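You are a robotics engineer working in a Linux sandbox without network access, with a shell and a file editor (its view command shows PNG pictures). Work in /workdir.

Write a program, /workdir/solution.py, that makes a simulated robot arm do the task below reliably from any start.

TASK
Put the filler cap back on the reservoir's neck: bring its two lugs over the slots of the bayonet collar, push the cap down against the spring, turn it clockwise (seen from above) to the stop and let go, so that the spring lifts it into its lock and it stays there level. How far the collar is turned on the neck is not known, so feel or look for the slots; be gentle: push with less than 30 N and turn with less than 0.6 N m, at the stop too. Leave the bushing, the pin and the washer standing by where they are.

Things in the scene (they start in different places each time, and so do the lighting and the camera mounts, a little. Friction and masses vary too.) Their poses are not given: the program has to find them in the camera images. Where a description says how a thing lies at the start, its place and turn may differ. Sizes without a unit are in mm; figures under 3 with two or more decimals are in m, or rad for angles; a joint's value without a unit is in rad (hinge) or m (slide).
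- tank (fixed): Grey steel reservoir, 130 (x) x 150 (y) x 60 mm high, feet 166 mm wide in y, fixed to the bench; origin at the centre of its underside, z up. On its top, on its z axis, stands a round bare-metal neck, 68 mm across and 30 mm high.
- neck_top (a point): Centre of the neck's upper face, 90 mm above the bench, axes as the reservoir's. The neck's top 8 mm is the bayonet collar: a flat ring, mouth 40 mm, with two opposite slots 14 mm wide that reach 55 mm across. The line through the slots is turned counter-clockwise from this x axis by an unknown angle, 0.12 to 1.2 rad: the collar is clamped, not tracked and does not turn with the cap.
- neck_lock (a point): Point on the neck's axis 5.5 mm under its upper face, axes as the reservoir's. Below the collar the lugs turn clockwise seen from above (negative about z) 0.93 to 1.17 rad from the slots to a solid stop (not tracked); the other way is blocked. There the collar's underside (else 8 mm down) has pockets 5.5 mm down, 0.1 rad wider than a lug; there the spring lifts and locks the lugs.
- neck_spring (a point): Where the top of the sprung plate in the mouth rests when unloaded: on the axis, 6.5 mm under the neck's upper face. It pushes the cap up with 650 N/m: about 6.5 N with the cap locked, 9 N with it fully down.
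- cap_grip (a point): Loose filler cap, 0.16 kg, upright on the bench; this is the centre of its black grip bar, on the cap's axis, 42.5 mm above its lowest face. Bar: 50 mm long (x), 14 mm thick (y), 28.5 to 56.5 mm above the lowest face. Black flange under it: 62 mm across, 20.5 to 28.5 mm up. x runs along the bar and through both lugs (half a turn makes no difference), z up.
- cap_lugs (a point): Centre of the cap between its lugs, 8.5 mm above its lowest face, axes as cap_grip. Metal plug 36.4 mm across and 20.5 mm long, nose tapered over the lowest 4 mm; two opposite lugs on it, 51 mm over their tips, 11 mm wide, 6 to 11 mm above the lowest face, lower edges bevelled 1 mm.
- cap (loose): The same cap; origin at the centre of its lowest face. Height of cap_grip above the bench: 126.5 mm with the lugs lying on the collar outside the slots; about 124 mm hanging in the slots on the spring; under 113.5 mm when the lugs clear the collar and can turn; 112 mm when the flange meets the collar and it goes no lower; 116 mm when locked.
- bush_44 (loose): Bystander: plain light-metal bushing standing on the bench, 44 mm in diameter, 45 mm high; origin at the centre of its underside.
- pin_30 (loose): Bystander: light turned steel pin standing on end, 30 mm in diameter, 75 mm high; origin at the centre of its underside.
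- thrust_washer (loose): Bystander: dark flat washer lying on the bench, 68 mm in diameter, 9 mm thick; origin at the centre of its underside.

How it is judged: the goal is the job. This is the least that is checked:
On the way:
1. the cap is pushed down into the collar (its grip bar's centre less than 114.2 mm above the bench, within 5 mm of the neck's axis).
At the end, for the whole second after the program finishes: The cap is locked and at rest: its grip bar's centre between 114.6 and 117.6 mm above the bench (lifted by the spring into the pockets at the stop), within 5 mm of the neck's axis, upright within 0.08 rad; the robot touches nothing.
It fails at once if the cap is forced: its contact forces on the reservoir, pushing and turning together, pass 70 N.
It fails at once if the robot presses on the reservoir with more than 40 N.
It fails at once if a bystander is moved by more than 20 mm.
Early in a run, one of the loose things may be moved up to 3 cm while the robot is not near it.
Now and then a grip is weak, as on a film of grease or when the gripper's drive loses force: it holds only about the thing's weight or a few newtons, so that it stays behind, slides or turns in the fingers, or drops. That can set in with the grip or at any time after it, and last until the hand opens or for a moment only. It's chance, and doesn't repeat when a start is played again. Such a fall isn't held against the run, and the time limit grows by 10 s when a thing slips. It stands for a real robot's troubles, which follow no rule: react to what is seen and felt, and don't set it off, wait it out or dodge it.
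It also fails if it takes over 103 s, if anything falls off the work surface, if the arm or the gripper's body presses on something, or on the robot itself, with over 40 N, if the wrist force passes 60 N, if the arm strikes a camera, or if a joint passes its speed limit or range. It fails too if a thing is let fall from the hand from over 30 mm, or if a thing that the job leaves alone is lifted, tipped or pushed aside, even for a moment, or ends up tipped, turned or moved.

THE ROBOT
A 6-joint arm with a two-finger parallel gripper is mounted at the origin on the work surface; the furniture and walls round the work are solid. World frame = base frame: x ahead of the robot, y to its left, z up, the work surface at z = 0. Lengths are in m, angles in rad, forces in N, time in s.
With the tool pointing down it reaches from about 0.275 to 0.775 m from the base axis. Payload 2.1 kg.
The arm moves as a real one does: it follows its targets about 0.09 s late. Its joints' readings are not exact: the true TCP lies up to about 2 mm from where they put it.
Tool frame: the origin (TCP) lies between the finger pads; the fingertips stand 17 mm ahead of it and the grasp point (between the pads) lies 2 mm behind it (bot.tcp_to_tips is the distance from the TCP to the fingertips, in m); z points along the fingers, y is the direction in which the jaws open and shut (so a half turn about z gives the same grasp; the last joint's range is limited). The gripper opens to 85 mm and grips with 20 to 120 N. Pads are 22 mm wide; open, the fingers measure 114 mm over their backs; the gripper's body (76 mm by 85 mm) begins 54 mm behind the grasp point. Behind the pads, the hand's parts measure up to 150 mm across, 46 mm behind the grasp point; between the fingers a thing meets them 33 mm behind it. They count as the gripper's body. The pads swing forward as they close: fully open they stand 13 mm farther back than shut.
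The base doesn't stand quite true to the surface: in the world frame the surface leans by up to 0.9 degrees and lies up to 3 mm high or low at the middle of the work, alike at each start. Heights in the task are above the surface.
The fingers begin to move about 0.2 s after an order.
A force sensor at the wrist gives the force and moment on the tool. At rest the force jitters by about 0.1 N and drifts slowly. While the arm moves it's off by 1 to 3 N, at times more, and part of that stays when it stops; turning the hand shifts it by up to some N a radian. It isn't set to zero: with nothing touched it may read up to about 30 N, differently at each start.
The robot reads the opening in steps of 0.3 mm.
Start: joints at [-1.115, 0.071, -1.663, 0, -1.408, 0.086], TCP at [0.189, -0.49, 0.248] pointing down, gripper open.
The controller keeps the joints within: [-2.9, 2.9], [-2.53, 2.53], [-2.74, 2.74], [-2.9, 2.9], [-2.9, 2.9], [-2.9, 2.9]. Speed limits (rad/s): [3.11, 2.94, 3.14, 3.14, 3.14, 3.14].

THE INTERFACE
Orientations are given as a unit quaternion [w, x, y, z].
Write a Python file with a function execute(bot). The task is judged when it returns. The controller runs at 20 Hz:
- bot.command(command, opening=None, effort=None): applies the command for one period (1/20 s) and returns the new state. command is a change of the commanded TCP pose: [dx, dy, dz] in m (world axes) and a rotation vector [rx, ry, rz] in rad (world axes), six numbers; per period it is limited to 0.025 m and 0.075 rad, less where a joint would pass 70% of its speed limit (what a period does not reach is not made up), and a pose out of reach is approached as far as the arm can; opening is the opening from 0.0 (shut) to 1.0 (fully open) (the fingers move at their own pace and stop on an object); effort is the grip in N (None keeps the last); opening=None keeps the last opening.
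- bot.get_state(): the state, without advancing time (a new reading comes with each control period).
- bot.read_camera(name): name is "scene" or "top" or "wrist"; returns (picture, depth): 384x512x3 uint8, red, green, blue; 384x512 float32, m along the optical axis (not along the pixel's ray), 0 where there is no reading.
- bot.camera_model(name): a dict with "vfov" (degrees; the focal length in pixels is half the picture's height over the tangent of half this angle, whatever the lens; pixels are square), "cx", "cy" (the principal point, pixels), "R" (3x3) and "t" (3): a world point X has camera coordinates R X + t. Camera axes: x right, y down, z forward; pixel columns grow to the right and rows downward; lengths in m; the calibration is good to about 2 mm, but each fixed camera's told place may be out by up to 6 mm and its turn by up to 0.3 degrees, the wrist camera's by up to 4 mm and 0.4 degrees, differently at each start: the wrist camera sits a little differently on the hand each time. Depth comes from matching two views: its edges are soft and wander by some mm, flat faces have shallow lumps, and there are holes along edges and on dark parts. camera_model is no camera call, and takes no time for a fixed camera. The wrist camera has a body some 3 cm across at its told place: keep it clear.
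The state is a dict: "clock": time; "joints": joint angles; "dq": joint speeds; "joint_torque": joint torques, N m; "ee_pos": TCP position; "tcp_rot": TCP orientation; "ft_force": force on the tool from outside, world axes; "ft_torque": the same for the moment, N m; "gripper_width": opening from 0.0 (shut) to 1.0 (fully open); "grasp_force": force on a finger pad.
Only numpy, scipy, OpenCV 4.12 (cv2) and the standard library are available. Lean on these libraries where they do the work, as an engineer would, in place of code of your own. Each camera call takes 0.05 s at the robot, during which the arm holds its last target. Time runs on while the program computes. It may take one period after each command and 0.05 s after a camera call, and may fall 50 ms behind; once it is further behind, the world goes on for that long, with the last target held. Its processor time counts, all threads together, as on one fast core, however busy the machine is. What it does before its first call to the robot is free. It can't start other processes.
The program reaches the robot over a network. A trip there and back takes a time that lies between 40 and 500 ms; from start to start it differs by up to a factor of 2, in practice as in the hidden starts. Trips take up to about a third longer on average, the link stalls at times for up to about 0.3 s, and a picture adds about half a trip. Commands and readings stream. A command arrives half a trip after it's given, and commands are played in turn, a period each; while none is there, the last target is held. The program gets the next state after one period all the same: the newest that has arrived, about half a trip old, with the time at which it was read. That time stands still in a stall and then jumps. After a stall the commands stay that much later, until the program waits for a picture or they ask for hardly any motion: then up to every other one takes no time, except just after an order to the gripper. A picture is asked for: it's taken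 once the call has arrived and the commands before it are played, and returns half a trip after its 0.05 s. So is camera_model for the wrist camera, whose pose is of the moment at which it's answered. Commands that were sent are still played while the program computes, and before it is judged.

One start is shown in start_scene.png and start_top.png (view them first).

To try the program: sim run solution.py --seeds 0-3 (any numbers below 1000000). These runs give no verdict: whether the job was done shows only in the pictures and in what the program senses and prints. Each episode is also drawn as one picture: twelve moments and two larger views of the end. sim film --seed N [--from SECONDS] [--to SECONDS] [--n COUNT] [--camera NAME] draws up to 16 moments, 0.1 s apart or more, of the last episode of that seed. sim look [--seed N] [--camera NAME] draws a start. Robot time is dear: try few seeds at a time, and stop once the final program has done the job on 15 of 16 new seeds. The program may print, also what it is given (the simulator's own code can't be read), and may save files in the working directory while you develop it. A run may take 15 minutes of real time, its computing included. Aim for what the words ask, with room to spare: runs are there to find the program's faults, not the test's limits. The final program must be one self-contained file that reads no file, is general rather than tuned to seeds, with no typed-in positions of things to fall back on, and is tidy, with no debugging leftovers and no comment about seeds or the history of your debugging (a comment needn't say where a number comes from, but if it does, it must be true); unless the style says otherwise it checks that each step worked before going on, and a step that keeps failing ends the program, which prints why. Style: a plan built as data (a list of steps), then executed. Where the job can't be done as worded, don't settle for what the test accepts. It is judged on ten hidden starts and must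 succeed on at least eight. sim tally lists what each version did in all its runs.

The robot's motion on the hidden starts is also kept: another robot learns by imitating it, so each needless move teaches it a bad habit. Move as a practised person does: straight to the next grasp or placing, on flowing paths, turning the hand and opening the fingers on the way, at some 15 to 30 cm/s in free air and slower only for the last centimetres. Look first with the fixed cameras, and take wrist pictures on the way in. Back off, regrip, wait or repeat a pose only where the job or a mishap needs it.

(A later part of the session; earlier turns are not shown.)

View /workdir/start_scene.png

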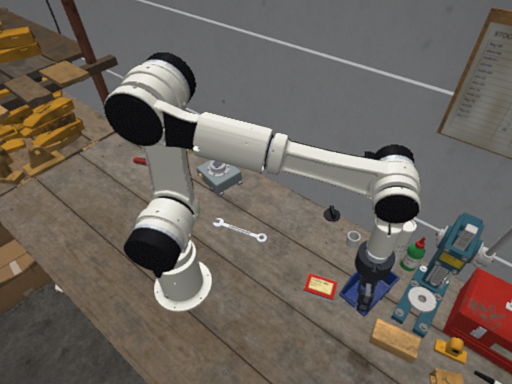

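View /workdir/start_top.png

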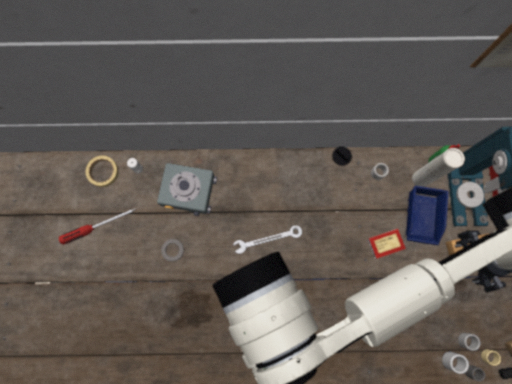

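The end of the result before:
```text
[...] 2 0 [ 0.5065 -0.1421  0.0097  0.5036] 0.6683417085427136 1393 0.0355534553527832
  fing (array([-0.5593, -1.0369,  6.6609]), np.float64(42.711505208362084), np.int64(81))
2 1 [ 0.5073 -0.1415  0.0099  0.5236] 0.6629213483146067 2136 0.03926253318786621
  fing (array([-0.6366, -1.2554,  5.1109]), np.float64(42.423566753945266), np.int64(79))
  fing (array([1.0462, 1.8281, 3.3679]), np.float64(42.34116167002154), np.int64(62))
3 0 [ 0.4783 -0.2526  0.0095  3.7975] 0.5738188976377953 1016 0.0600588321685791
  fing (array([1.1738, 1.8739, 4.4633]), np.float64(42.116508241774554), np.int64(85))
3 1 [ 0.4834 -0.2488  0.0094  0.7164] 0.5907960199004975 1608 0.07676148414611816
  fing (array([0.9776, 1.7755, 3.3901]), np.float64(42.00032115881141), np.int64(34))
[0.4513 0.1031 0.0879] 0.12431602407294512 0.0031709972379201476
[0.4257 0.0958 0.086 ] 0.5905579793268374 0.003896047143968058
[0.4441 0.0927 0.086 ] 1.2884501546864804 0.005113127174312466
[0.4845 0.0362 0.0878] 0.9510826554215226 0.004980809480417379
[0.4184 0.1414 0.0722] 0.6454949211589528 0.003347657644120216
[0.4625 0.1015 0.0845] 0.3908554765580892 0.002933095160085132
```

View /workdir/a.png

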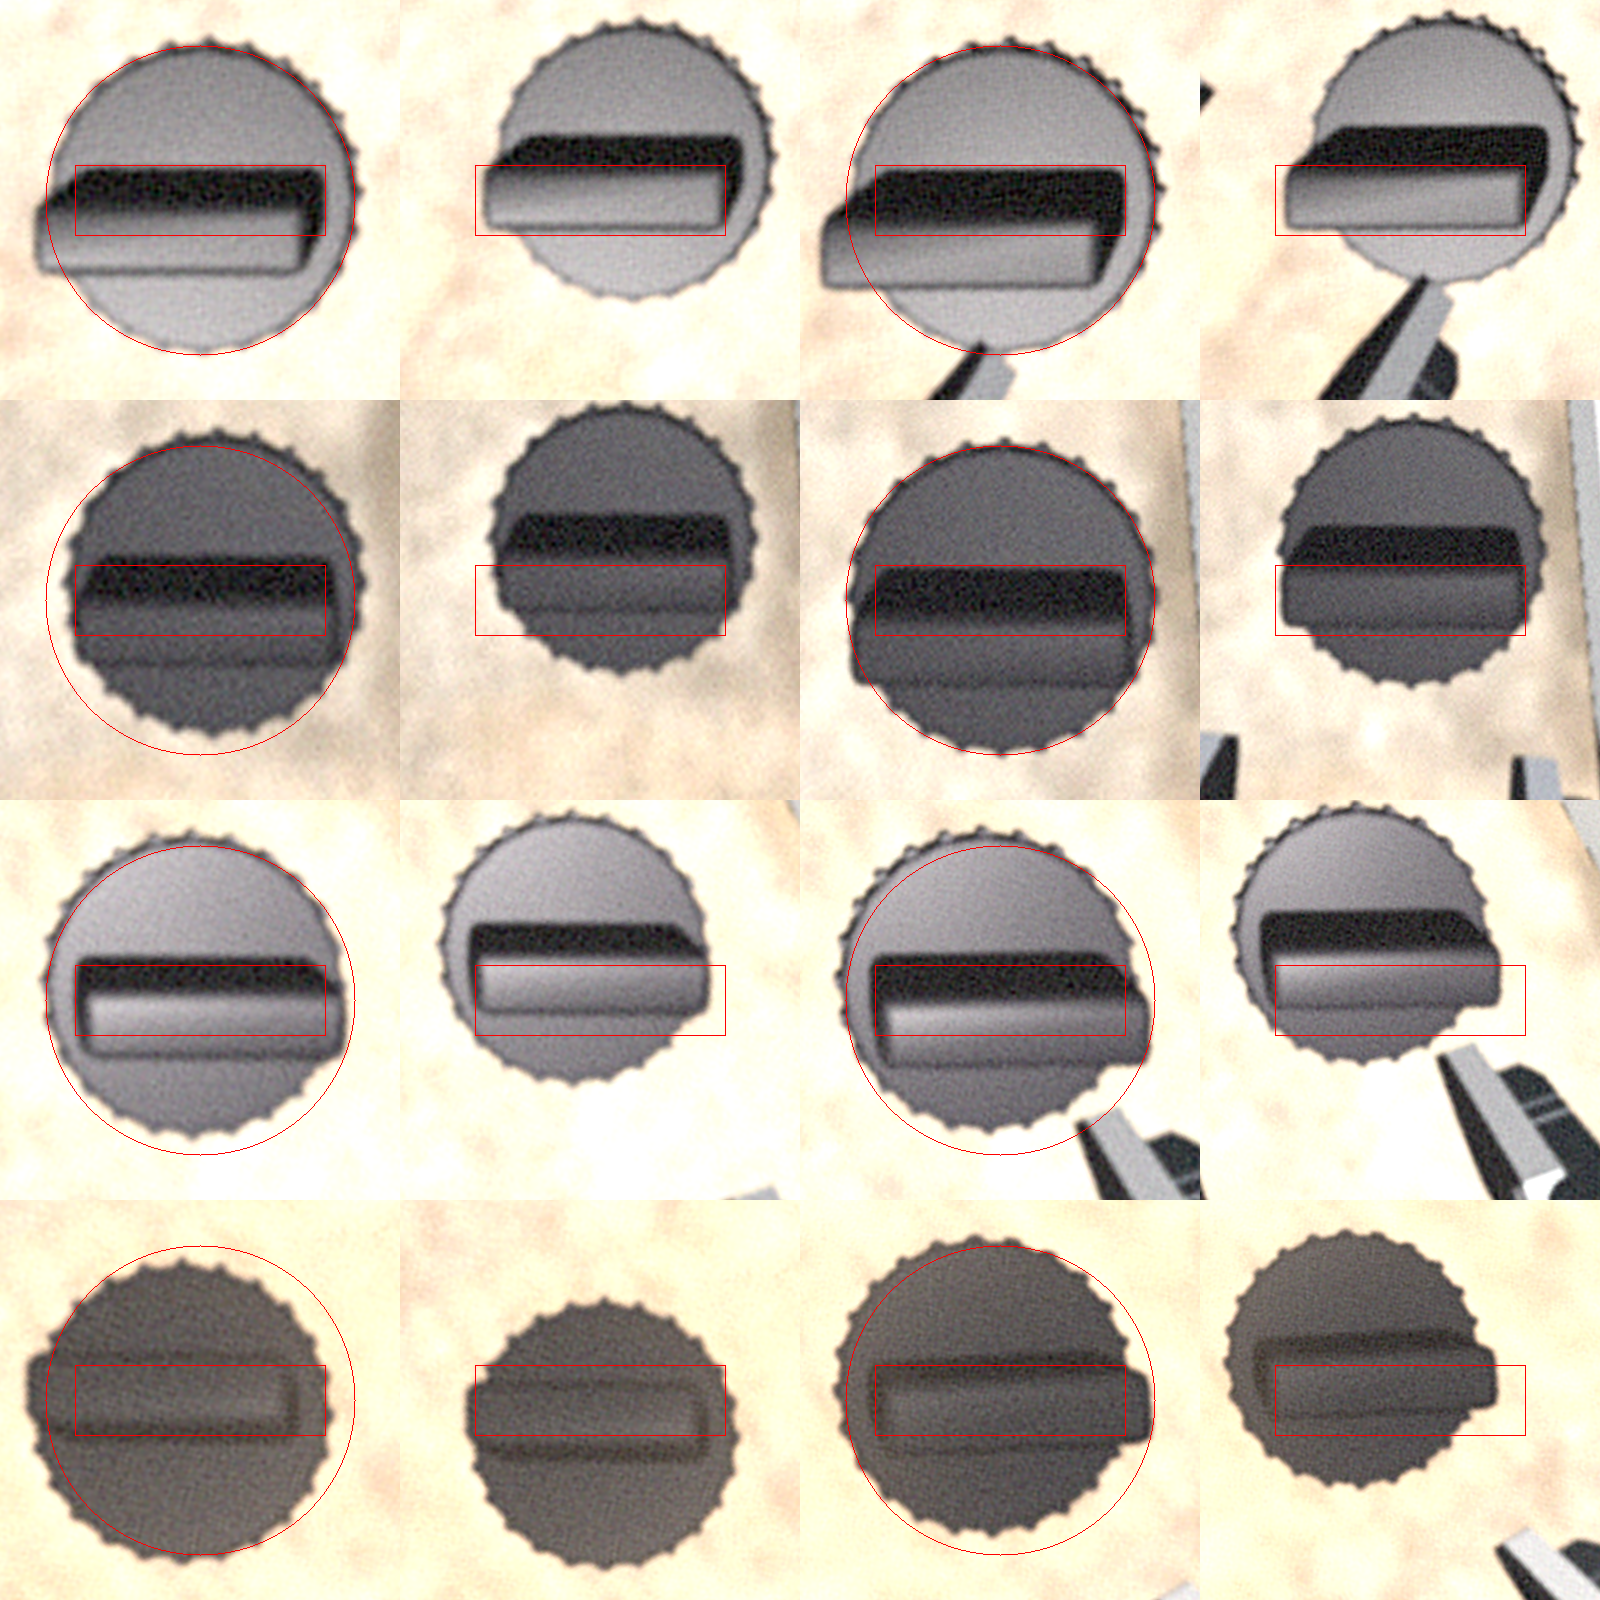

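```bash
cd /workdir; cat > solution.py <<'E'
"""Put the bayonet filler cap back on the reservoir's neck.

The job is the list PLAN at the end of the file. All geometry is in a levelled frame: the
robot's base frame, turned so that z is the bench's normal. Units are m, rad, N and s.
"""
from collections import namedtuple

import cv2
import numpy as np
from scipy.interpolate import BPoly
from scipy.optimize import least_squares
from scipy.spatial import cKDTree
from scipy.spatial.transform import Rotation
from scipy.special import expit

DT = 0.05
X, Y, Z = np.eye(3)

# The cap, measured from the centre of its lowest face.
FLANGE_BOTTOM, FLANGE_TOP, FLANGE_RADIUS = 0.0205, 0.0285, 0.031
BAR_TOP, BAR_THICKNESS = 0.0565, 0.014

# The reservoir. Depths are those of the cap's lowest face under the neck's upper face.
TANK_HALF_SIZE, TANK_HEIGHT, NECK_HEIGHT = np.array([0.065, 0.075]), 0.060, 0.090
NECK_RADIUS, MOUTH_RADIUS, SLOT_RADIUS, SLOT_WIDTH = 0.034, 0.020, 0.0275, 0.014
SPRING_DEPTH, LOCKED_DEPTH, FULL_DEPTH = 0.0065, 0.0165, 0.0205
SPRING_RATE = 650.0
LEAST_TURN, MOST_TURN = 0.93, 1.17

# The hand, in the tool frame.
FULL_OPENING, OPENING, GRIP_FORCE = 0.085, 0.5, 60.0
TIPS, PAD_HALF_WIDTH, PAD_HEEL = 0.017, 0.011, -0.0224   # the heel as it stands at OPENING
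TIP_GAP = 0.002                                          # left between fingertips and flange
YAW_RANGE = 2.7
HAND_SPHERES = np.array([                                # x, y, z, radius
    [0.0, 0.026, 0.004, 0.013], [0.0, -0.026, 0.004, 0.013],
    [0.0, 0.050, -0.048, 0.022], [0.0, -0.050, -0.048, 0.022],
    [0.0, 0.0, -0.090, 0.050], [0.0, 0.0, -0.200, 0.050], [0.0, 0.0, -0.320, 0.065]])
CAMERA_RADIUS = 0.022
WALL_MARGIN = 0.012

SPEED, TURN_SPEED = 0.25, 1.25


class StepFailed(Exception):
    """A step's check did not pass; `resume` names the step to go on from, if not the plan's."""

    def __init__(self, why, resume=None):
        super().__init__(why)
        self.resume = resume


# ---------------------------------------------------------------- geometry

class Pose:
    """A rigid transform."""

    def __init__(self, p=(0, 0, 0), R=np.eye(3)):
        self.p, self.R = np.array(p, float), R

    def __matmul__(self, other):
        return Pose(self.p + self.R @ other.p, self.R @ other.R)

    def inverse(self):
        return Pose(-self.R.T @ self.p, self.R.T)

    def place(self, points):
        return points @ self.R.T + self.p

    def local(self, points):
        return (points - self.p) @ self.R

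    def shifted(self, offset):
        return Pose(self.p + offset, self.R)

    @property
    def yaw(self):
        return np.arctan2(self.R[1, 0] - self.R[0, 1], self.R[0, 0] + self.R[1, 1])


def turn(rotvec):
    return Rotation.from_rotvec(rotvec).as_matrix()


def rotvec(R):
    return Rotation.from_matrix(R).as_rotvec()


def wrap(angle, period=2 * np.pi):
    return (angle + period / 2) % period - period / 2


def upright(p, yaw):
    return Pose(p, turn(yaw * Z))


DOWN = turn(np.pi * X)


def bearing(pose):
    return np.arctan2(pose.p[1], pose.p[0])


def hand_yaw(pose):
    """The hand's turn about the vertical, unwrapped as the last joint's range has it."""
    return bearing(pose) + wrap(Pose(R=pose.R @ DOWN).yaw - bearing(pose))


def to_coords(pose):
    """Position, tilt and yaw of the hand: the space in which paths are drawn."""
    yaw = hand_yaw(pose)
    return np.r_[pose.p, rotvec(pose.R @ DOWN @ turn(-yaw * Z))[:2], yaw]


def from_coords(c):
    return Pose(c[:3], turn([c[3], c[4], 0]) @ turn(c[5] * Z) @ DOWN)


def box_distance(q):
    return np.linalg.norm(np.maximum(q, 0), axis=-1) + np.minimum(q.max(axis=-1), 0)


def cap_distance(p):
    """Signed distance to the cap from points in its own frame."""
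    r, z = np.hypot(p[:, 0], p[:, 1]), p[:, 2]
    plug = box_distance(np.c_[r - 0.0182, abs(z - 0.012) - 0.012])
    flange = box_distance(np.c_[r - FLANGE_RADIUS, abs(z - 0.0245) - 0.004])
    bar = box_distance(abs(p - [0, 0, 0.040]) - [0.023, 0.005, 0.0145]) - 0.002
    return np.minimum(np.minimum(plug, flange), bar)


def collar_distance(xy, centre, angle):
    """Signed distance to the outline of the collar's upper face, positive on the metal."""
    d = xy - centre
    r = np.hypot(d[:, 0], d[:, 1])
    across = abs(d @ [-np.sin(angle), np.cos(angle)])
    slots = np.maximum(across - SLOT_WIDTH / 2, r - SLOT_RADIUS)
    return np.minimum(np.minimum(NECK_RADIUS - r, r - MOUTH_RADIUS), slots)


# ---------------------------------------------------------------- seeing

class View:
    """One picture as a cloud of points."""

    def __init__(self, picture, depth, model, camera):
        rows, cols = depth.shape
        focal = rows / 2 / np.tan(np.radians(model["vfov"]) / 2)
        u, v = np.meshgrid(np.arange(cols) - model["cx"], np.arange(rows) - model["cy"])
        self.points = camera.place(np.dstack([u * depth / focal, v * depth / focal, depth]))
        self.valid = depth > 0
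        self.brightness = picture.max(axis=2)
        self.pixel_size = depth / focal
        self.eye = camera.p

    def in_reach(self):
        r = np.hypot(self.points[..., 0], self.points[..., 1])
        return self.valid & (r > 0.27) & (r < 0.78)

    def on_bench(self):
        return self.in_reach() & (abs(self.points[..., 2]) < 0.025)

    def floor(self):
        bench = self.points[self.on_bench()]
        return np.median(bench[:, 2]) if len(bench) > 500 else 0.0


def camera_pose(model):
    return Pose(model["t"], np.array(model["R"])).inverse()


def thinned(points, count):
    return points[::max(1, len(points) // count)]


def blobs(mask):
    """The connected parts of a mask, with specks and threads removed and pinholes bridged."""
    kernel = np.ones((3, 3), np.uint8)
    solid = cv2.morphologyEx(mask.astype(np.uint8), cv2.MORPH_CLOSE, kernel)
    solid = cv2.morphologyEx(solid, cv2.MORPH_OPEN, kernel)
    count, labels, stats, _ = cv2.connectedComponentsWithStats(solid)
    for k in range(1, count):
        if stats[k, cv2.CC_STAT_AREA] >= 60:
            yield np.nonzero((labels == k) & mask)


def bench_tilt(view):
    """The rotation that takes z to the bench's normal."""
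    p = thinned(view.points[view.on_bench()], 8000)
    rows, keep = np.c_[p[:, :2], np.ones(len(p))], np.ones(len(p), bool)
    for band in (0.010, 0.006, 0.005, 0.005):
        plane = np.linalg.lstsq(rows[keep], p[keep, 2], rcond=None)[0]
        keep = abs(rows @ plane - p[:, 2]) < band
    return turn([plane[1], -plane[0], 0])


def find_tank(view):
    """The reservoir's pose and, roughly, the neck's with x along the slots; or None."""
    floor = view.floor()
    height = view.points[..., 2] - floor
    for blob in blobs(view.in_reach() & (height > 0.045) & (height < 0.11)):
        p, h = view.points[blob], height[blob]
        _, size, angle = cv2.minAreaRect(p[:, :2].astype(np.float32))
        raised = p[h > (TANK_HEIGHT + NECK_HEIGHT) / 2, :2]
        if abs(np.sort(size) - 2 * TANK_HALF_SIZE).max() > 0.025 or len(raised) < 50:
            continue
        centre = np.median(raised, axis=0)
        if np.percentile(np.linalg.norm(raised - centre, axis=1), 90) > 0.045:
            continue
        tank = upright([*centre, floor], np.radians(angle) + np.pi / 2 * (size[0] > size[1]))
        return tank, upright([*centre, NECK_HEIGHT], slot_angle(p[:, :2] - centre, p[:, 2]))
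    return None


def slot_angle(xy, height):
    """The direction in which the collar's inner band dips on both sides."""
    r = np.hypot(xy[:, 0], xy[:, 1])
    band = (r > MOUTH_RADIUS - 0.001) & (r < SLOT_RADIUS)
    a = np.arctan2(xy[band, 1], xy[band, 0])
    rows = np.c_[np.cos(2 * a), np.sin(2 * a), np.cos(a), np.sin(a), r[band], np.ones(len(a))]
    c = np.linalg.lstsq(rows, -height[band], rcond=None)[0]
    return np.arctan2(c[1], c[0]) / 2


def fit_collar(view, guess):
    """The neck's pose, x along the slots, from a close view; or None."""
    offset = view.points - guess.p
    p = view.points[view.valid & (np.hypot(offset[..., 0], offset[..., 1]) < 0.055)
                    & (offset[..., 2] < 0.012)]
    if len(p) < 3000:
        return None
    top = np.median(p[p[:, 2] > np.percentile(p[:, 2], 90) - 0.003, 2])
    rays = p - view.eye
    xy = view.eye[:2] + rays[:, :2] * ((top - view.eye[2]) / rays[:, 2:])
    metal = expit((p[:, 2] - top + 0.003) / 0.0007)
    centre = xy[metal > 0.5].mean(axis=0)
    r = np.linalg.norm(xy - centre, axis=1)
    ring = (r > MOUTH_RADIUS - 0.0015) & (r < NECK_RADIUS + 0.006)
    xy, metal = xy[ring][::2], metal[ring][::2]
    fit = least_squares(
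        lambda c: expit((collar_distance(xy, c[:2], c[2]) + c[3]) / 0.0006) - metal,
        [*centre, slot_angle(xy - centre, metal), 0.0], x_scale=[1e-3, 1e-3, 0.03, 1e-3],
        max_nfev=15)
    if np.std(fit.fun) > 0.25 or abs(fit.x[3]) > 0.002:
        return None
    return upright([*fit.x[:2], top], fit.x[2])


def cap_points(view, mask):
    """The points of the darkest thing in the mask that has the cap's size; or None."""
    bench = view.brightness[view.on_bench()]
    dark = view.brightness < 0.8 * (np.median(bench) if len(bench) else 120)
    found = []
    for blob in blobs(mask & dark):
        p = view.points[blob]
        middle = np.median(p, axis=0)
        spread = np.percentile(np.linalg.norm(p - middle, axis=1), 90)
        area = np.sum(view.pixel_size[blob] ** 2)
        if 0.02 < spread < 0.042 and area > 0.001 and np.percentile(p[:, 2], 95) > view.floor() + 0.035:
            found.append((np.median(view.brightness[blob]), p))
    return min(found, key=lambda item: item[0])[1] if found else None


def rough_cap(points):
    """An upright cap's pose, from the ridge that its bar makes."""
    top = np.percentile(points[:, 2], 95)
    bar = points[points[:, 2] > top - 0.010, :2]
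    along = np.linalg.eigh(np.cov(bar.T))[1][:, 1]
    centre = (bar.mean(axis=0) + points[:, :2].mean(axis=0)) / 2
    return upright([*centre, top - BAR_TOP], np.arctan2(along[1], along[0]))


def fit_cap(points, eye, start, free, steps=20):
    """Fit the cap to points, moving it from `start` along the `free` ones of its six axes.

    Returns the pose and the share of the points that lie on faces turned to the eye.
    """
    def moved(values):
        change = np.zeros(6)
        change[free] = values
        pivot = Pose(FLANGE_TOP * Z)
        return start @ pivot @ Pose(change[:3], turn(change[3:] / FLANGE_RADIUS)) @ pivot.inverse()

    fit = least_squares(lambda values: cap_distance(moved(values).local(points)), np.zeros(len(free)),
                        x_scale=0.002, loss="cauchy", f_scale=0.001, max_nfev=steps, ftol=1e-4)
    pose = moved(fit.x)
    rays = eye - points
    in_front = points + 0.004 * rays / np.linalg.norm(rays, axis=1, keepdims=True)
    return pose, np.mean((abs(fit.fun) < 0.0015) & (cap_distance(pose.local(in_front)) > -0.0005))


def fit_loose_cap(points, eye):
    """The cap's pose from a close view, standing or tipped over; or None."""
    sample = thinned(points, 900)
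    pose, share = fit_cap(sample, eye, rough_cap(points), [0, 1, 2, 5])
    if share > 0.8:
        return pose
    few, middle, tries = thinned(points, 150), points.mean(axis=0), []
    for heading in np.arange(8) * np.pi / 4:
        for roll in np.arange(3) * np.pi / 3:
            R = turn(heading * Z) @ turn(0.8 * Y) @ turn(roll * Z)
            start = Pose(middle - R @ (FLANGE_TOP * Z) - 0.008 * Z, R)
            tries.append(fit_cap(few, eye, start, list(range(6)), steps=12))
    pose, share = fit_cap(sample, eye, max(tries, key=lambda item: item[1])[0], list(range(6)))
    return pose if share > 0.7 else None


def camera_error(points):
    """The shift that puts the pads, seen at OPENING in the tool frame, where they really are."""
    half = OPENING * FULL_OPENING / 2
    points = points[(abs(points - [0, 0, -0.0125]) < [0.02, half + 0.015, 0.0225]).all(axis=1)]
    shift = np.zeros(3)
    for _ in range(2):
        x, y, z = (points + shift).T
        pad = (z > -0.016) & (z < 0.004)
        face = pad & (abs(x) < 0.005) & (abs(abs(y) - half) < 0.007)
        if min(np.sum(face & (y < 0)), np.sum(face & (y > 0))) < 8:
            return None
        middle = (np.median(y[face & (y < 0)]) + np.median(y[face & (y > 0)])) / 2
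        behind_face = abs(y - middle) - half
        edge = x[pad & (x > 0.005) & (behind_face > 0.0015) & (behind_face < 0.005)]
        heel = z[(abs(x + 0.003) < 0.005) & (behind_face > 0.0005) & (behind_face < 0.003)
                 & (abs(z - PAD_HEEL) < 0.007)]
        if min(len(edge), len(heel)) < 8:
            return None
        crowding = np.exp(-(np.subtract.outer(heel, heel) / 0.001) ** 2).sum(axis=1)
        shift += [PAD_HALF_WIDTH - np.median(edge), -middle, PAD_HEEL - heel[np.argmax(crowding)]]
    return shift if np.linalg.norm(shift) < 0.009 else None


# ---------------------------------------------------------------- moving

class Arm:
    """Streams poses to the robot and reads its senses, in the levelled frame."""

    def __init__(self, bot):
        self.bot = bot
        self.level = Pose()
        self.wall = np.inf
        self.wrist_model = bot.camera_model("wrist")
        self.state = bot.get_state()
        self.target = self.pose
        self.mount = self.pose.inverse() @ camera_pose(self.wrist_model)
        self.spheres = np.vstack([HAND_SPHERES, [*self.mount.p, CAMERA_RADIUS]])
        self.zero = np.zeros(6)

    @property
    def pose(self):
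        R = Rotation.from_quat(np.roll(self.state["tcp_rot"], -1)).as_matrix()
        return self.level.inverse() @ Pose(self.state["ee_pos"], R)

    @property
    def width(self):
        return self.state["gripper_width"] * FULL_OPENING

    @property
    def wrench(self):
        return np.r_[self.state["ft_force"] @ self.level.R, self.state["ft_torque"] @ self.level.R] - self.zero

    def tare(self):
        self.zero = self.zero + self.wrench

    def set_level(self, R):
        self.target = Pose(R=R).inverse() @ self.level @ self.target
        self.level = Pose(R=R)

    def send(self, pose, opening=None):
        change = np.array([pose.p - self.target.p, rotvec(pose.R @ self.target.R.T)])
        change *= min(1.0, 0.024 / (np.linalg.norm(change[0]) + 1e-12), 0.074 / (np.linalg.norm(change[1]) + 1e-12))
        self.target = Pose(self.target.p + change[0], turn(change[1]) @ self.target.R)
        self.state = self.bot.command((change @ self.level.R.T).ravel(), opening, GRIP_FORCE)

    def wall_gap(self, pose):
        return self.wall - np.max(pose.place(self.spheres[:, :3])[:, 0] + self.spheres[:, 3])

    def path(self, goal, leave=np.zeros(3), arrive=np.zeros(3), speed=SPEED):
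        """Poses, one per period, along a curve that sets off towards `leave`, comes in from
        `arrive` (offsets from its two ends) and bows away from the wall where it must."""
        a, b = to_coords(self.target), to_coords(goal)
        knots = np.array([a, a + np.r_[leave, 0, 0, 0], b + np.r_[arrive, 0, 0, 0], b])
        u = np.linspace(0, 1, 41)
        curve = BPoly(knots[:, None], [0, 1])(u)
        bow = 4 * u * (1 - u)
        margin = min(WALL_MARGIN, self.wall_gap(self.target), self.wall_gap(goal))
        lack = [(margin - self.wall_gap(from_coords(curve[i]))) / bow[i] for i in range(4, 38, 2)]
        curve[:, 0] -= max(0, *lack) * bow
        steps = np.diff(curve, axis=0)
        clock = np.r_[0, np.cumsum(1e-6 + np.maximum(np.linalg.norm(steps[:, :3], axis=1) / speed,
                                                     np.linalg.norm(steps[:, 3:], axis=1) / TURN_SPEED))]
        ramp = np.hanning(int(np.clip(1.6 * np.sqrt(clock[-1]), 0.2, 0.55) / DT) + 2)[1:-1]
        pace = np.cumsum(np.convolve(np.ones(int(np.ceil(clock[-1] / DT))), ramp))
        times = pace / pace[-1] * clock[-1]
        return [from_coords(c) for c in np.array([np.interp(times, clock, axis) for axis in curve.T]).T]

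    def move(self, goal, opening=None, check=None, **shape):
        for pose in self.path(goal, **shape):
            self.send(pose, opening)
            if check:
                check()

    def wait(self, done, seconds, opening=None):
        for _ in range(round(seconds / DT)):
            if done():
                return True
            self.send(self.target, opening)
        return done()

    def fixed_view(self, name):
        model = self.bot.camera_model(name)
        return View(*self.bot.read_camera(name), model, self.level.inverse() @ camera_pose(model))

    def wrist_view(self):
        """A picture from the hand, which must be in free air at the end of a move."""
        self.send(self.target)
        picture, depth = self.bot.read_camera("wrist")
        self.state = self.bot.get_state()
        return View(picture, depth, self.wrist_model, self.pose @ self.mount)


# ---------------------------------------------------------------- the job

def hold_for(lean):
    """The cap in the tool frame, its bar between the pads, with the hand leaning along it."""
    R = turn(-lean * Y) @ DOWN
    tips = (FLANGE_TOP + TIP_GAP + PAD_HALF_WIDTH * abs(np.sin(lean))) * Z
    return Pose(tips - TIPS * R[:, 2], R).inverse()


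class Job:
    """What is known about the scene, and the steps that the plan is made of."""

    def __init__(self, bot):
        self.arm = Arm(bot)
        self.tank = self.neck = self.cap = self.obstacles = None
        self.hold = None        # the cap in the tool frame
        self.seat = None        # the pose commanded for the cap while it is in the neck
        self.calibrated = False

    def loose_things(self, view):
        """Mask of what stands on the bench or on the reservoir, leaving out the wall and the hand."""
        height = view.points[..., 2] - view.floor()
        xy = self.tank.local(view.points)[..., :2]
        body = (abs(xy) < TANK_HALF_SIZE + 0.012).all(axis=2) & (height < TANK_HEIGHT + 0.007)
        neck = (np.hypot(xy[..., 0], xy[..., 1]) < NECK_RADIUS + 0.014) & (height < NECK_HEIGHT + 0.005)
        tool = self.arm.pose.local(view.points)
        hand = (tool[..., 2] < TIPS + 0.003) & (np.hypot(tool[..., 0], tool[..., 1]) < 0.1)
        return (view.in_reach() & (height > 0.014) & (height < 0.15) & ~body & ~neck & ~hand
                & (view.points[..., 0] < self.arm.wall - 0.02))

    def clearance(self, pose):
        """The room that the hand has to spare at a pose."""
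        centres, radii = pose.place(self.arm.spheres[:, :3]), self.arm.spheres[:, 3]
        things = np.minimum(self.obstacles.query(centres)[0], centres[:, 2]) - radii
        return min(things.min() - 0.005, self.arm.wall_gap(pose) - WALL_MARGIN)

    def choose_grasp(self):
        """The hand's pose on the bar that has room and needs the least turning and leaning."""
        options = []
        for flip in (0, np.pi):
            for lean in (0, 0.06, 0.12, 0.18, 0.25, 0.33, 0.42, -0.12, -0.25):
                pose = self.cap @ upright([0, 0, 0], flip) @ hold_for(lean).inverse()
                yaw, tilt = hand_yaw(pose), np.arccos(min(1.0, -pose.R[2, 2]))
                if abs(yaw - bearing(pose)) < YAW_RANGE - 0.4 * tilt:
                    cost = (0.5 * abs(yaw - hand_yaw(self.arm.target)) + abs(yaw - self.slot_yaw())
                            + abs(lean) + 3 * tilt - 500 * min(0, self.clearance(pose)))
                    options.append((cost, pose, lean))
        if not options:
            raise StepFailed("the wrist cannot turn to the cap's bar")
        return min(options, key=lambda item: item[0])[1:]

    def slot_yaw(self):
        """Of the two yaws along the slots, the one that leaves the wrist most room for the turn."""
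        middle = bearing(self.neck) + MOST_TURN / 2
        return middle + wrap(self.neck.yaw - middle, np.pi)

    def holding(self):
        return abs(self.arm.width - BAR_THICKNESS) < 0.004

    def check_grip(self):
        if not self.holding():
            raise StepFailed("the cap has left the fingers", resume="let go and search")

    def held_cap(self):
        return self.arm.pose @ self.hold

    def send_seat(self):
        self.arm.send(self.seat @ self.hold.inverse())

    def survey(self):
        """Find the bench, the wall, the reservoir and the cap with the overhead camera."""
        arm = self.arm
        view = arm.fixed_view("top")
        tilt = Pose(R=bench_tilt(view))
        arm.set_level(arm.level.R @ tilt.R)
        view.points, view.eye = tilt.local(view.points), tilt.local(view.eye)
        found = find_tank(view)
        if found is None:
            raise StepFailed("the reservoir is not to be seen")
        self.tank, self.neck = found
        x, y, z = view.points[view.valid].T
        behind = x[(x > self.neck.p[0]) & (abs(y - self.neck.p[1]) < 0.2) & (z > 0.15) & (z < 0.4)]
        arm.wall = np.median(behind) if len(behind) > 200 else np.inf
        points = cap_points(view, self.loose_things(view))
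        if points is None:
            raise StepFailed("the cap is not to be seen")
        self.cap = rough_cap(points)
        self.cap.p[2] = 0.0
        things = view.points[view.in_reach()] - view.floor() * Z
        apart = np.linalg.norm(things[:, :2] - self.cap.p[:2], axis=1) > FLANGE_RADIUS + 0.015
        self.obstacles = cKDTree(things[apart & (things[:, 2] > 0.015) & (things[:, 2] < 0.25)])

    def see_cap(self):
        """The cap's pose from where the hand is now, or None."""
        view = self.arm.wrist_view()
        if not self.calibrated:
            shift = camera_error(self.arm.pose.local(view.points[view.valid]))
            if shift is not None:
                self.calibrated = True
                self.arm.mount = self.arm.mount.shifted(shift)
                view.points += self.arm.pose.R @ shift
                view.eye = view.eye + self.arm.pose.R @ shift
        points = cap_points(view, self.loose_things(view))
        return None if points is None else fit_loose_cap(points, view.eye)

    def approach_cap(self):
        """Go to just short of the grasp and measure the cap from there."""
        grasp, _ = self.choose_grasp()
        look = grasp.shifted(0.055 * self.cap.R[:, 2] - 0.02 * grasp.R[:, 0])
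        distance = np.linalg.norm(look.p - self.arm.target.p)
        self.arm.move(look, OPENING, arrive=0.2 * distance * Z)
        cap = self.see_cap()
        if cap is None:
            raise StepFailed("the cap is not where it was")
        self.cap = cap

    def grasp_cap(self):
        arm = self.arm
        grasp, lean = self.choose_grasp()
        if self.clearance(grasp) < -0.008:
            raise StepFailed("there is no room for the hand at the cap")
        self.hold = hold_for(lean)
        arm.tare()
        path = arm.path(grasp, arrive=0.045 * self.cap.R[:, 2], speed=0.12)
        for i, pose in enumerate(path):
            arm.send(pose, 0.0 if i >= len(path) - 3 else OPENING)
            if np.linalg.norm(arm.wrench[:3]) > 10:
                arm.move(arm.pose.shifted(0.01 * self.cap.R[:, 2]), OPENING)
                raise StepFailed("the fingers met something on the way down")
        if not arm.wait(lambda: self.holding() and arm.state["grasp_force"] > 0.5 * GRIP_FORCE, 1.2):
            raise StepFailed("the fingers did not close firmly on the bar")

    def carry_cap(self):
        """Carry the cap to beside the neck; one picture shows both the slots and how it is held."""
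        arm, yaw = self.arm, self.slot_yaw()
        beside = upright(self.neck.p, yaw) @ Pose([-0.062, 0, 0.028])
        rise = max(0.0, beside.p[2] - self.held_cap().p[2])
        arm.move(beside @ self.hold.inverse(), check=self.check_grip, leave=(rise + 0.01) * Z)
        view = arm.wrist_view()
        self.check_grip()
        neck = fit_collar(view, self.neck)
        if neck is None:
            raise StepFailed("the collar's slots are not to be seen")
        self.neck = neck
        self.measure_hold(view)

    def measure_hold(self, view):
        tool = self.arm.pose.local(view.points)
        finger = (abs(tool[..., 0]) < PAD_HALF_WIDTH + 0.004) & (tool[..., 2] < TIPS + 0.003)
        near = np.linalg.norm(self.hold.local(tool) - FLANGE_TOP * Z, axis=2) < 0.05
        above = view.points[..., 2] > self.neck.p[2] + 0.008
        points = thinned(tool[view.valid & near & above & ~finger & (tool[..., 2] > -0.02)], 900)
        if len(points) < 200:
            raise StepFailed("the cap is not to be seen in the hand")
        tries = []
        for slide in (0.0, 0.006, 0.012, 0.018):
            tries.append(fit_cap(points, self.arm.mount.p, self.hold @ Pose(-slide * Z), [0, 2, 4]))
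            if tries[-1][1] > 0.8:
                break
        hold, share = max(tries, key=lambda item: item[1])
        print("hold", share, self.hold.inverse().place(hold.p), rotvec(self.hold.R.T @ hold.R), len(points))
        if share < 0.6:
            raise StepFailed("the cap sits badly in the hand")
        self.hold = hold

    def give_way(self):
        """Shift the cap sideways, away from what presses on it."""
        force = self.arm.wrench[:2]
        size = np.linalg.norm(force)
        if size > 3.0:
            self.seat.p[:2] += force / size * min(size - 3.0, 10.0) * 0.0002 * DT

    def push_cap(self):
        """Lower the lugs through the slots until the flange meets the collar."""
        arm = self.arm
        self.seat = upright(self.neck.p + 0.003 * Z, self.slot_yaw())
        arm.move(self.seat @ self.hold.inverse(), check=self.check_grip, arrive=0.022 * Z, speed=0.15)
        for _ in range(200):
            if _ == 5:
                arm.tare()
            self.seat.p[2] -= 0.005 * DT
            if _ > 5:
                self.give_way()
            self.send_seat()
            depth = self.neck.p[2] - self.held_cap().p[2]
            if _ > 5 and arm.wrench[2] - SPRING_RATE * max(0, depth - SPRING_DEPTH) > 5:
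                break
        print("depth", depth)
        arm.wait(lambda: False, 0.5)
        if depth < 0.017:
            raise StepFailed("blocked")
        self.seat.p[2] = self.neck.p[2] - depth + 0.0006

    def turn_cap(self):
        arm = self.arm
        start, angle = self.slot_yaw(), 0.0
        zero = arm.wrench[5]
        while angle < 1.3:
            angle += (0.5 if angle < 0.8 else 0.1) * DT
            self.seat = upright(self.seat.p, start - angle)
            self.give_way()
            self.send_seat()
            if arm.wrench[5] - zero > 0.15:
                break
        stop = self.held_cap().yaw
        print("turned", wrap(start - stop))
        arm.wait(lambda: False, 0.4)
        self.seat = upright(self.seat.p, stop + 0.02)
        self.send_seat()

    def release_cap(self):
        arm = self.arm
        arm.wait(lambda: arm.width > 0.03, 1.0, OPENING)
        arm.move(arm.target.shifted(0.07 * Z))
        cap = self.see_cap()
        print("end", cap and (cap.p - self.neck.p, wrap(self.neck.yaw - cap.yaw, np.pi)))


Step = namedtuple("Step", "name action on_failure tries")

PLAN = [
    Step("survey", Job.survey, "survey", 1),
    Step("approach the cap", Job.approach_cap, "", 1),
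    Step("grasp the cap", Job.grasp_cap, "", 1),
    Step("carry it to the neck", Job.carry_cap, "", 1),
    Step("push it in", Job.push_cap, "", 1),
    Step("turn it to the stop", Job.turn_cap, "", 1),
    Step("let go", Job.release_cap, "", 1),
]


def execute(bot):
    job = Job(bot)
    for step in PLAN:
        try:
            step.action(job)
            print(step.name, job.arm.state["clock"])
        except StepFailed as failure:
            print(step.name, failure)
            return
E
cat > wrap.txt <<'E'

import pickle as _pk, os as _os, traceback as _tb
class _Rec:
    def __init__(s,b): s.b=b; s.log=[]; s.pics=[]; s.models={}; s.tcp_to_tips=b.tcp_to_tips; s.job=None; s.s0=b.get_state()
    def command(s,c,o=None,e=None):
        c,o,e=_meddle(s,c,o,e)
        st=s.b.command(c,o,e); j=s.job
        r=dict(st=st,c=np.array(c),o=o)
        if j is not None:
            import sys
            f=sys._getframe(); names=[]
            while f: names.append(f.f_code.co_name); f=f.f_back
            r['fn']=[n for n in names if hasattr(Job,n)][-1]
            r.update(zero=j.arm.zero,level=j.arm.level.R,tgt=(j.arm.target.p.copy(),j.arm.target.R),hold=j.hold and (j.hold.p,j.hold.R),neck=j.neck and (j.neck.p,j.neck.R))
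        s.log.append(r); return st
    def get_state(s): return s.b.get_state()
    def read_camera(s,n):
        x=s.b.read_camera(n); s.pics.append((n,x,s.b.get_state(),len(s.log))); return x
    def camera_model(s,n):
        s.models[n]=s.b.camera_model(n); return s.models[n]
def _meddle(s,c,o,e): return c,o,e
_exec=execute
def execute(bot):
    np.set_printoptions(precision=4,suppress=True)
    r=_Rec(bot); init=Job.__init__
    def i2(j,b): init(j,b); r.job=j
    Job.__init__=i2
    try: _exec(r)
    except Exception: print(_tb.format_exc())
    j=r.job; name='%08x'%(int(abs(r.s0['ft_force'][0])*1e3)*100000+int(abs(r.s0['ft_force'][1])*1e3))
    print('log',name,'mount',j.arm.mount.p-j.arm.spheres[-1,:3],'lean',j.hold and rotvec(j.hold.R@DOWN)[1],'neck',j.neck and j.neck.p,'cap',j.cap and j.cap.p,'wall',j.arm.wall)
    _pk.dump(dict(log=r.log,pics=r.pics,models=r.models,s0=r.s0),open(f'/workdir/d/{name}.pkl','wb'))
E
cat > dev.sh <<'E'
cat solution.py wrap.txt $2 > dev.py; sim run dev.py --seeds $1
E
cat > lg.py <<'E'
import sys,pickle,numpy as np
from solution import *
np.set_printoptions(precision=2,suppress=True,linewidth=200,floatmode='fixed')
o=pickle.load(open(f'd/{sys.argv[1]}.pkl','rb'));step=int(sys.argv[2]);fn=sys.argv[3:]
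for i,r in enumerate(o['log']):
    if i%step or (fn and r.get('fn') not in fn): continue
    s=r['st'];L=Pose(R=r['level']);P=L.inverse()@Pose(s['ee_pos'],Rotation.from_quat(np.roll(s['tcp_rot'],-1)).as_matrix())
    T=Pose(*r['tgt']);H=Pose(*r['hold']) if r['hold'] else Pose();N=Pose(*r['neck']);w=np.r_[s['ft_force']@L.R,s['ft_torque']@L.R]-r['zero']
    a,b=T@H,P@H
    print(f"{s['clock']:.2f} {r['fn'][:6]} cmd",(a.p-N.p)*1000,f"{wrap(N.yaw-a.yaw,np.pi):.3f} is",(b.p-N.p)*1000,f"{wrap(N.yaw-b.yaw,np.pi):.3f} F",w[:3],f"T {w[3]:.2f} {w[4]:.2f} {w[5]:.3f} w {s['gripper_width']*85:.1f} g {s['grasp_force']:.0f}")
E
sh dev.sh 0-1
```

```text
seed 0: ran (20.81 s, 0.47 s of it while the program computed)
  peaks (forces smoothed over 0.04 s; joint_speed as a share of its limit): {'wrist_N': 34.29, 'joint_speed': 0.25}
  printed:
    survey 0.075
    approach the cap 3.6333
    grasp the cap 5.1333
    hold 0.9099378881987578 [-0.0001  0.     -0.0007] [ 0.      0.0084 -0.    ] 966
    carry it to the neck 7.0833
    depth 0.019628973920516088
    push it in 13.6083
    turned 0.9656769684087338
    turn it to the stop 17.6
    end (array([ 0.0003,  0.0002, -0.0153]), np.float64(0.9613575208994267))
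    let go 19.2333
    log 2d052f57 mount [ 0.0014 -0.0019  0.0025] lean -0.18842543870542422 neck [0.4207 0.0949 0.0896] cap [ 0.5283 -0.0848  0.0002] wall 0.6249606700811657
seed 1: ran (16.91 s, 0.54 s of it while the program computed)
  peaks (forces smoothed over 0.04 s; joint_speed as a share of its limit): {'wrist_N': 26.42, 'joint_speed': 0.24}
  printed:
    survey 0.0583
    approach the cap 2.925
    grasp the cap 4.4083
    hold 0.9041860465116279 [ 0.0003  0.     -0.0011] [0.     0.0006 0.    ] 1075
    carry it to the neck 6.5583
    depth 0.020487859852167986
    push it in 13.1583
    turned 0.0030515630038876473
    turn it to the stop 13.8083
    end (array([-0.0006, -0.0006, -0.0088]), np.float64(0.010742121359610834))
    let go 15.4083
    log 0ce32950 mount [0.001  0.0018 0.0022] lean -0.000633094675324267 neck [0.4491 0.0891 0.0897] cap [ 0.4577 -0.2425  0.0011] wall 0.6158881354632533
seed 0 drawn, picture: /workdir/pics/film_12_0.png
seed 1 drawn, picture: /workdir/pics/film_12_1.png
2 run
```

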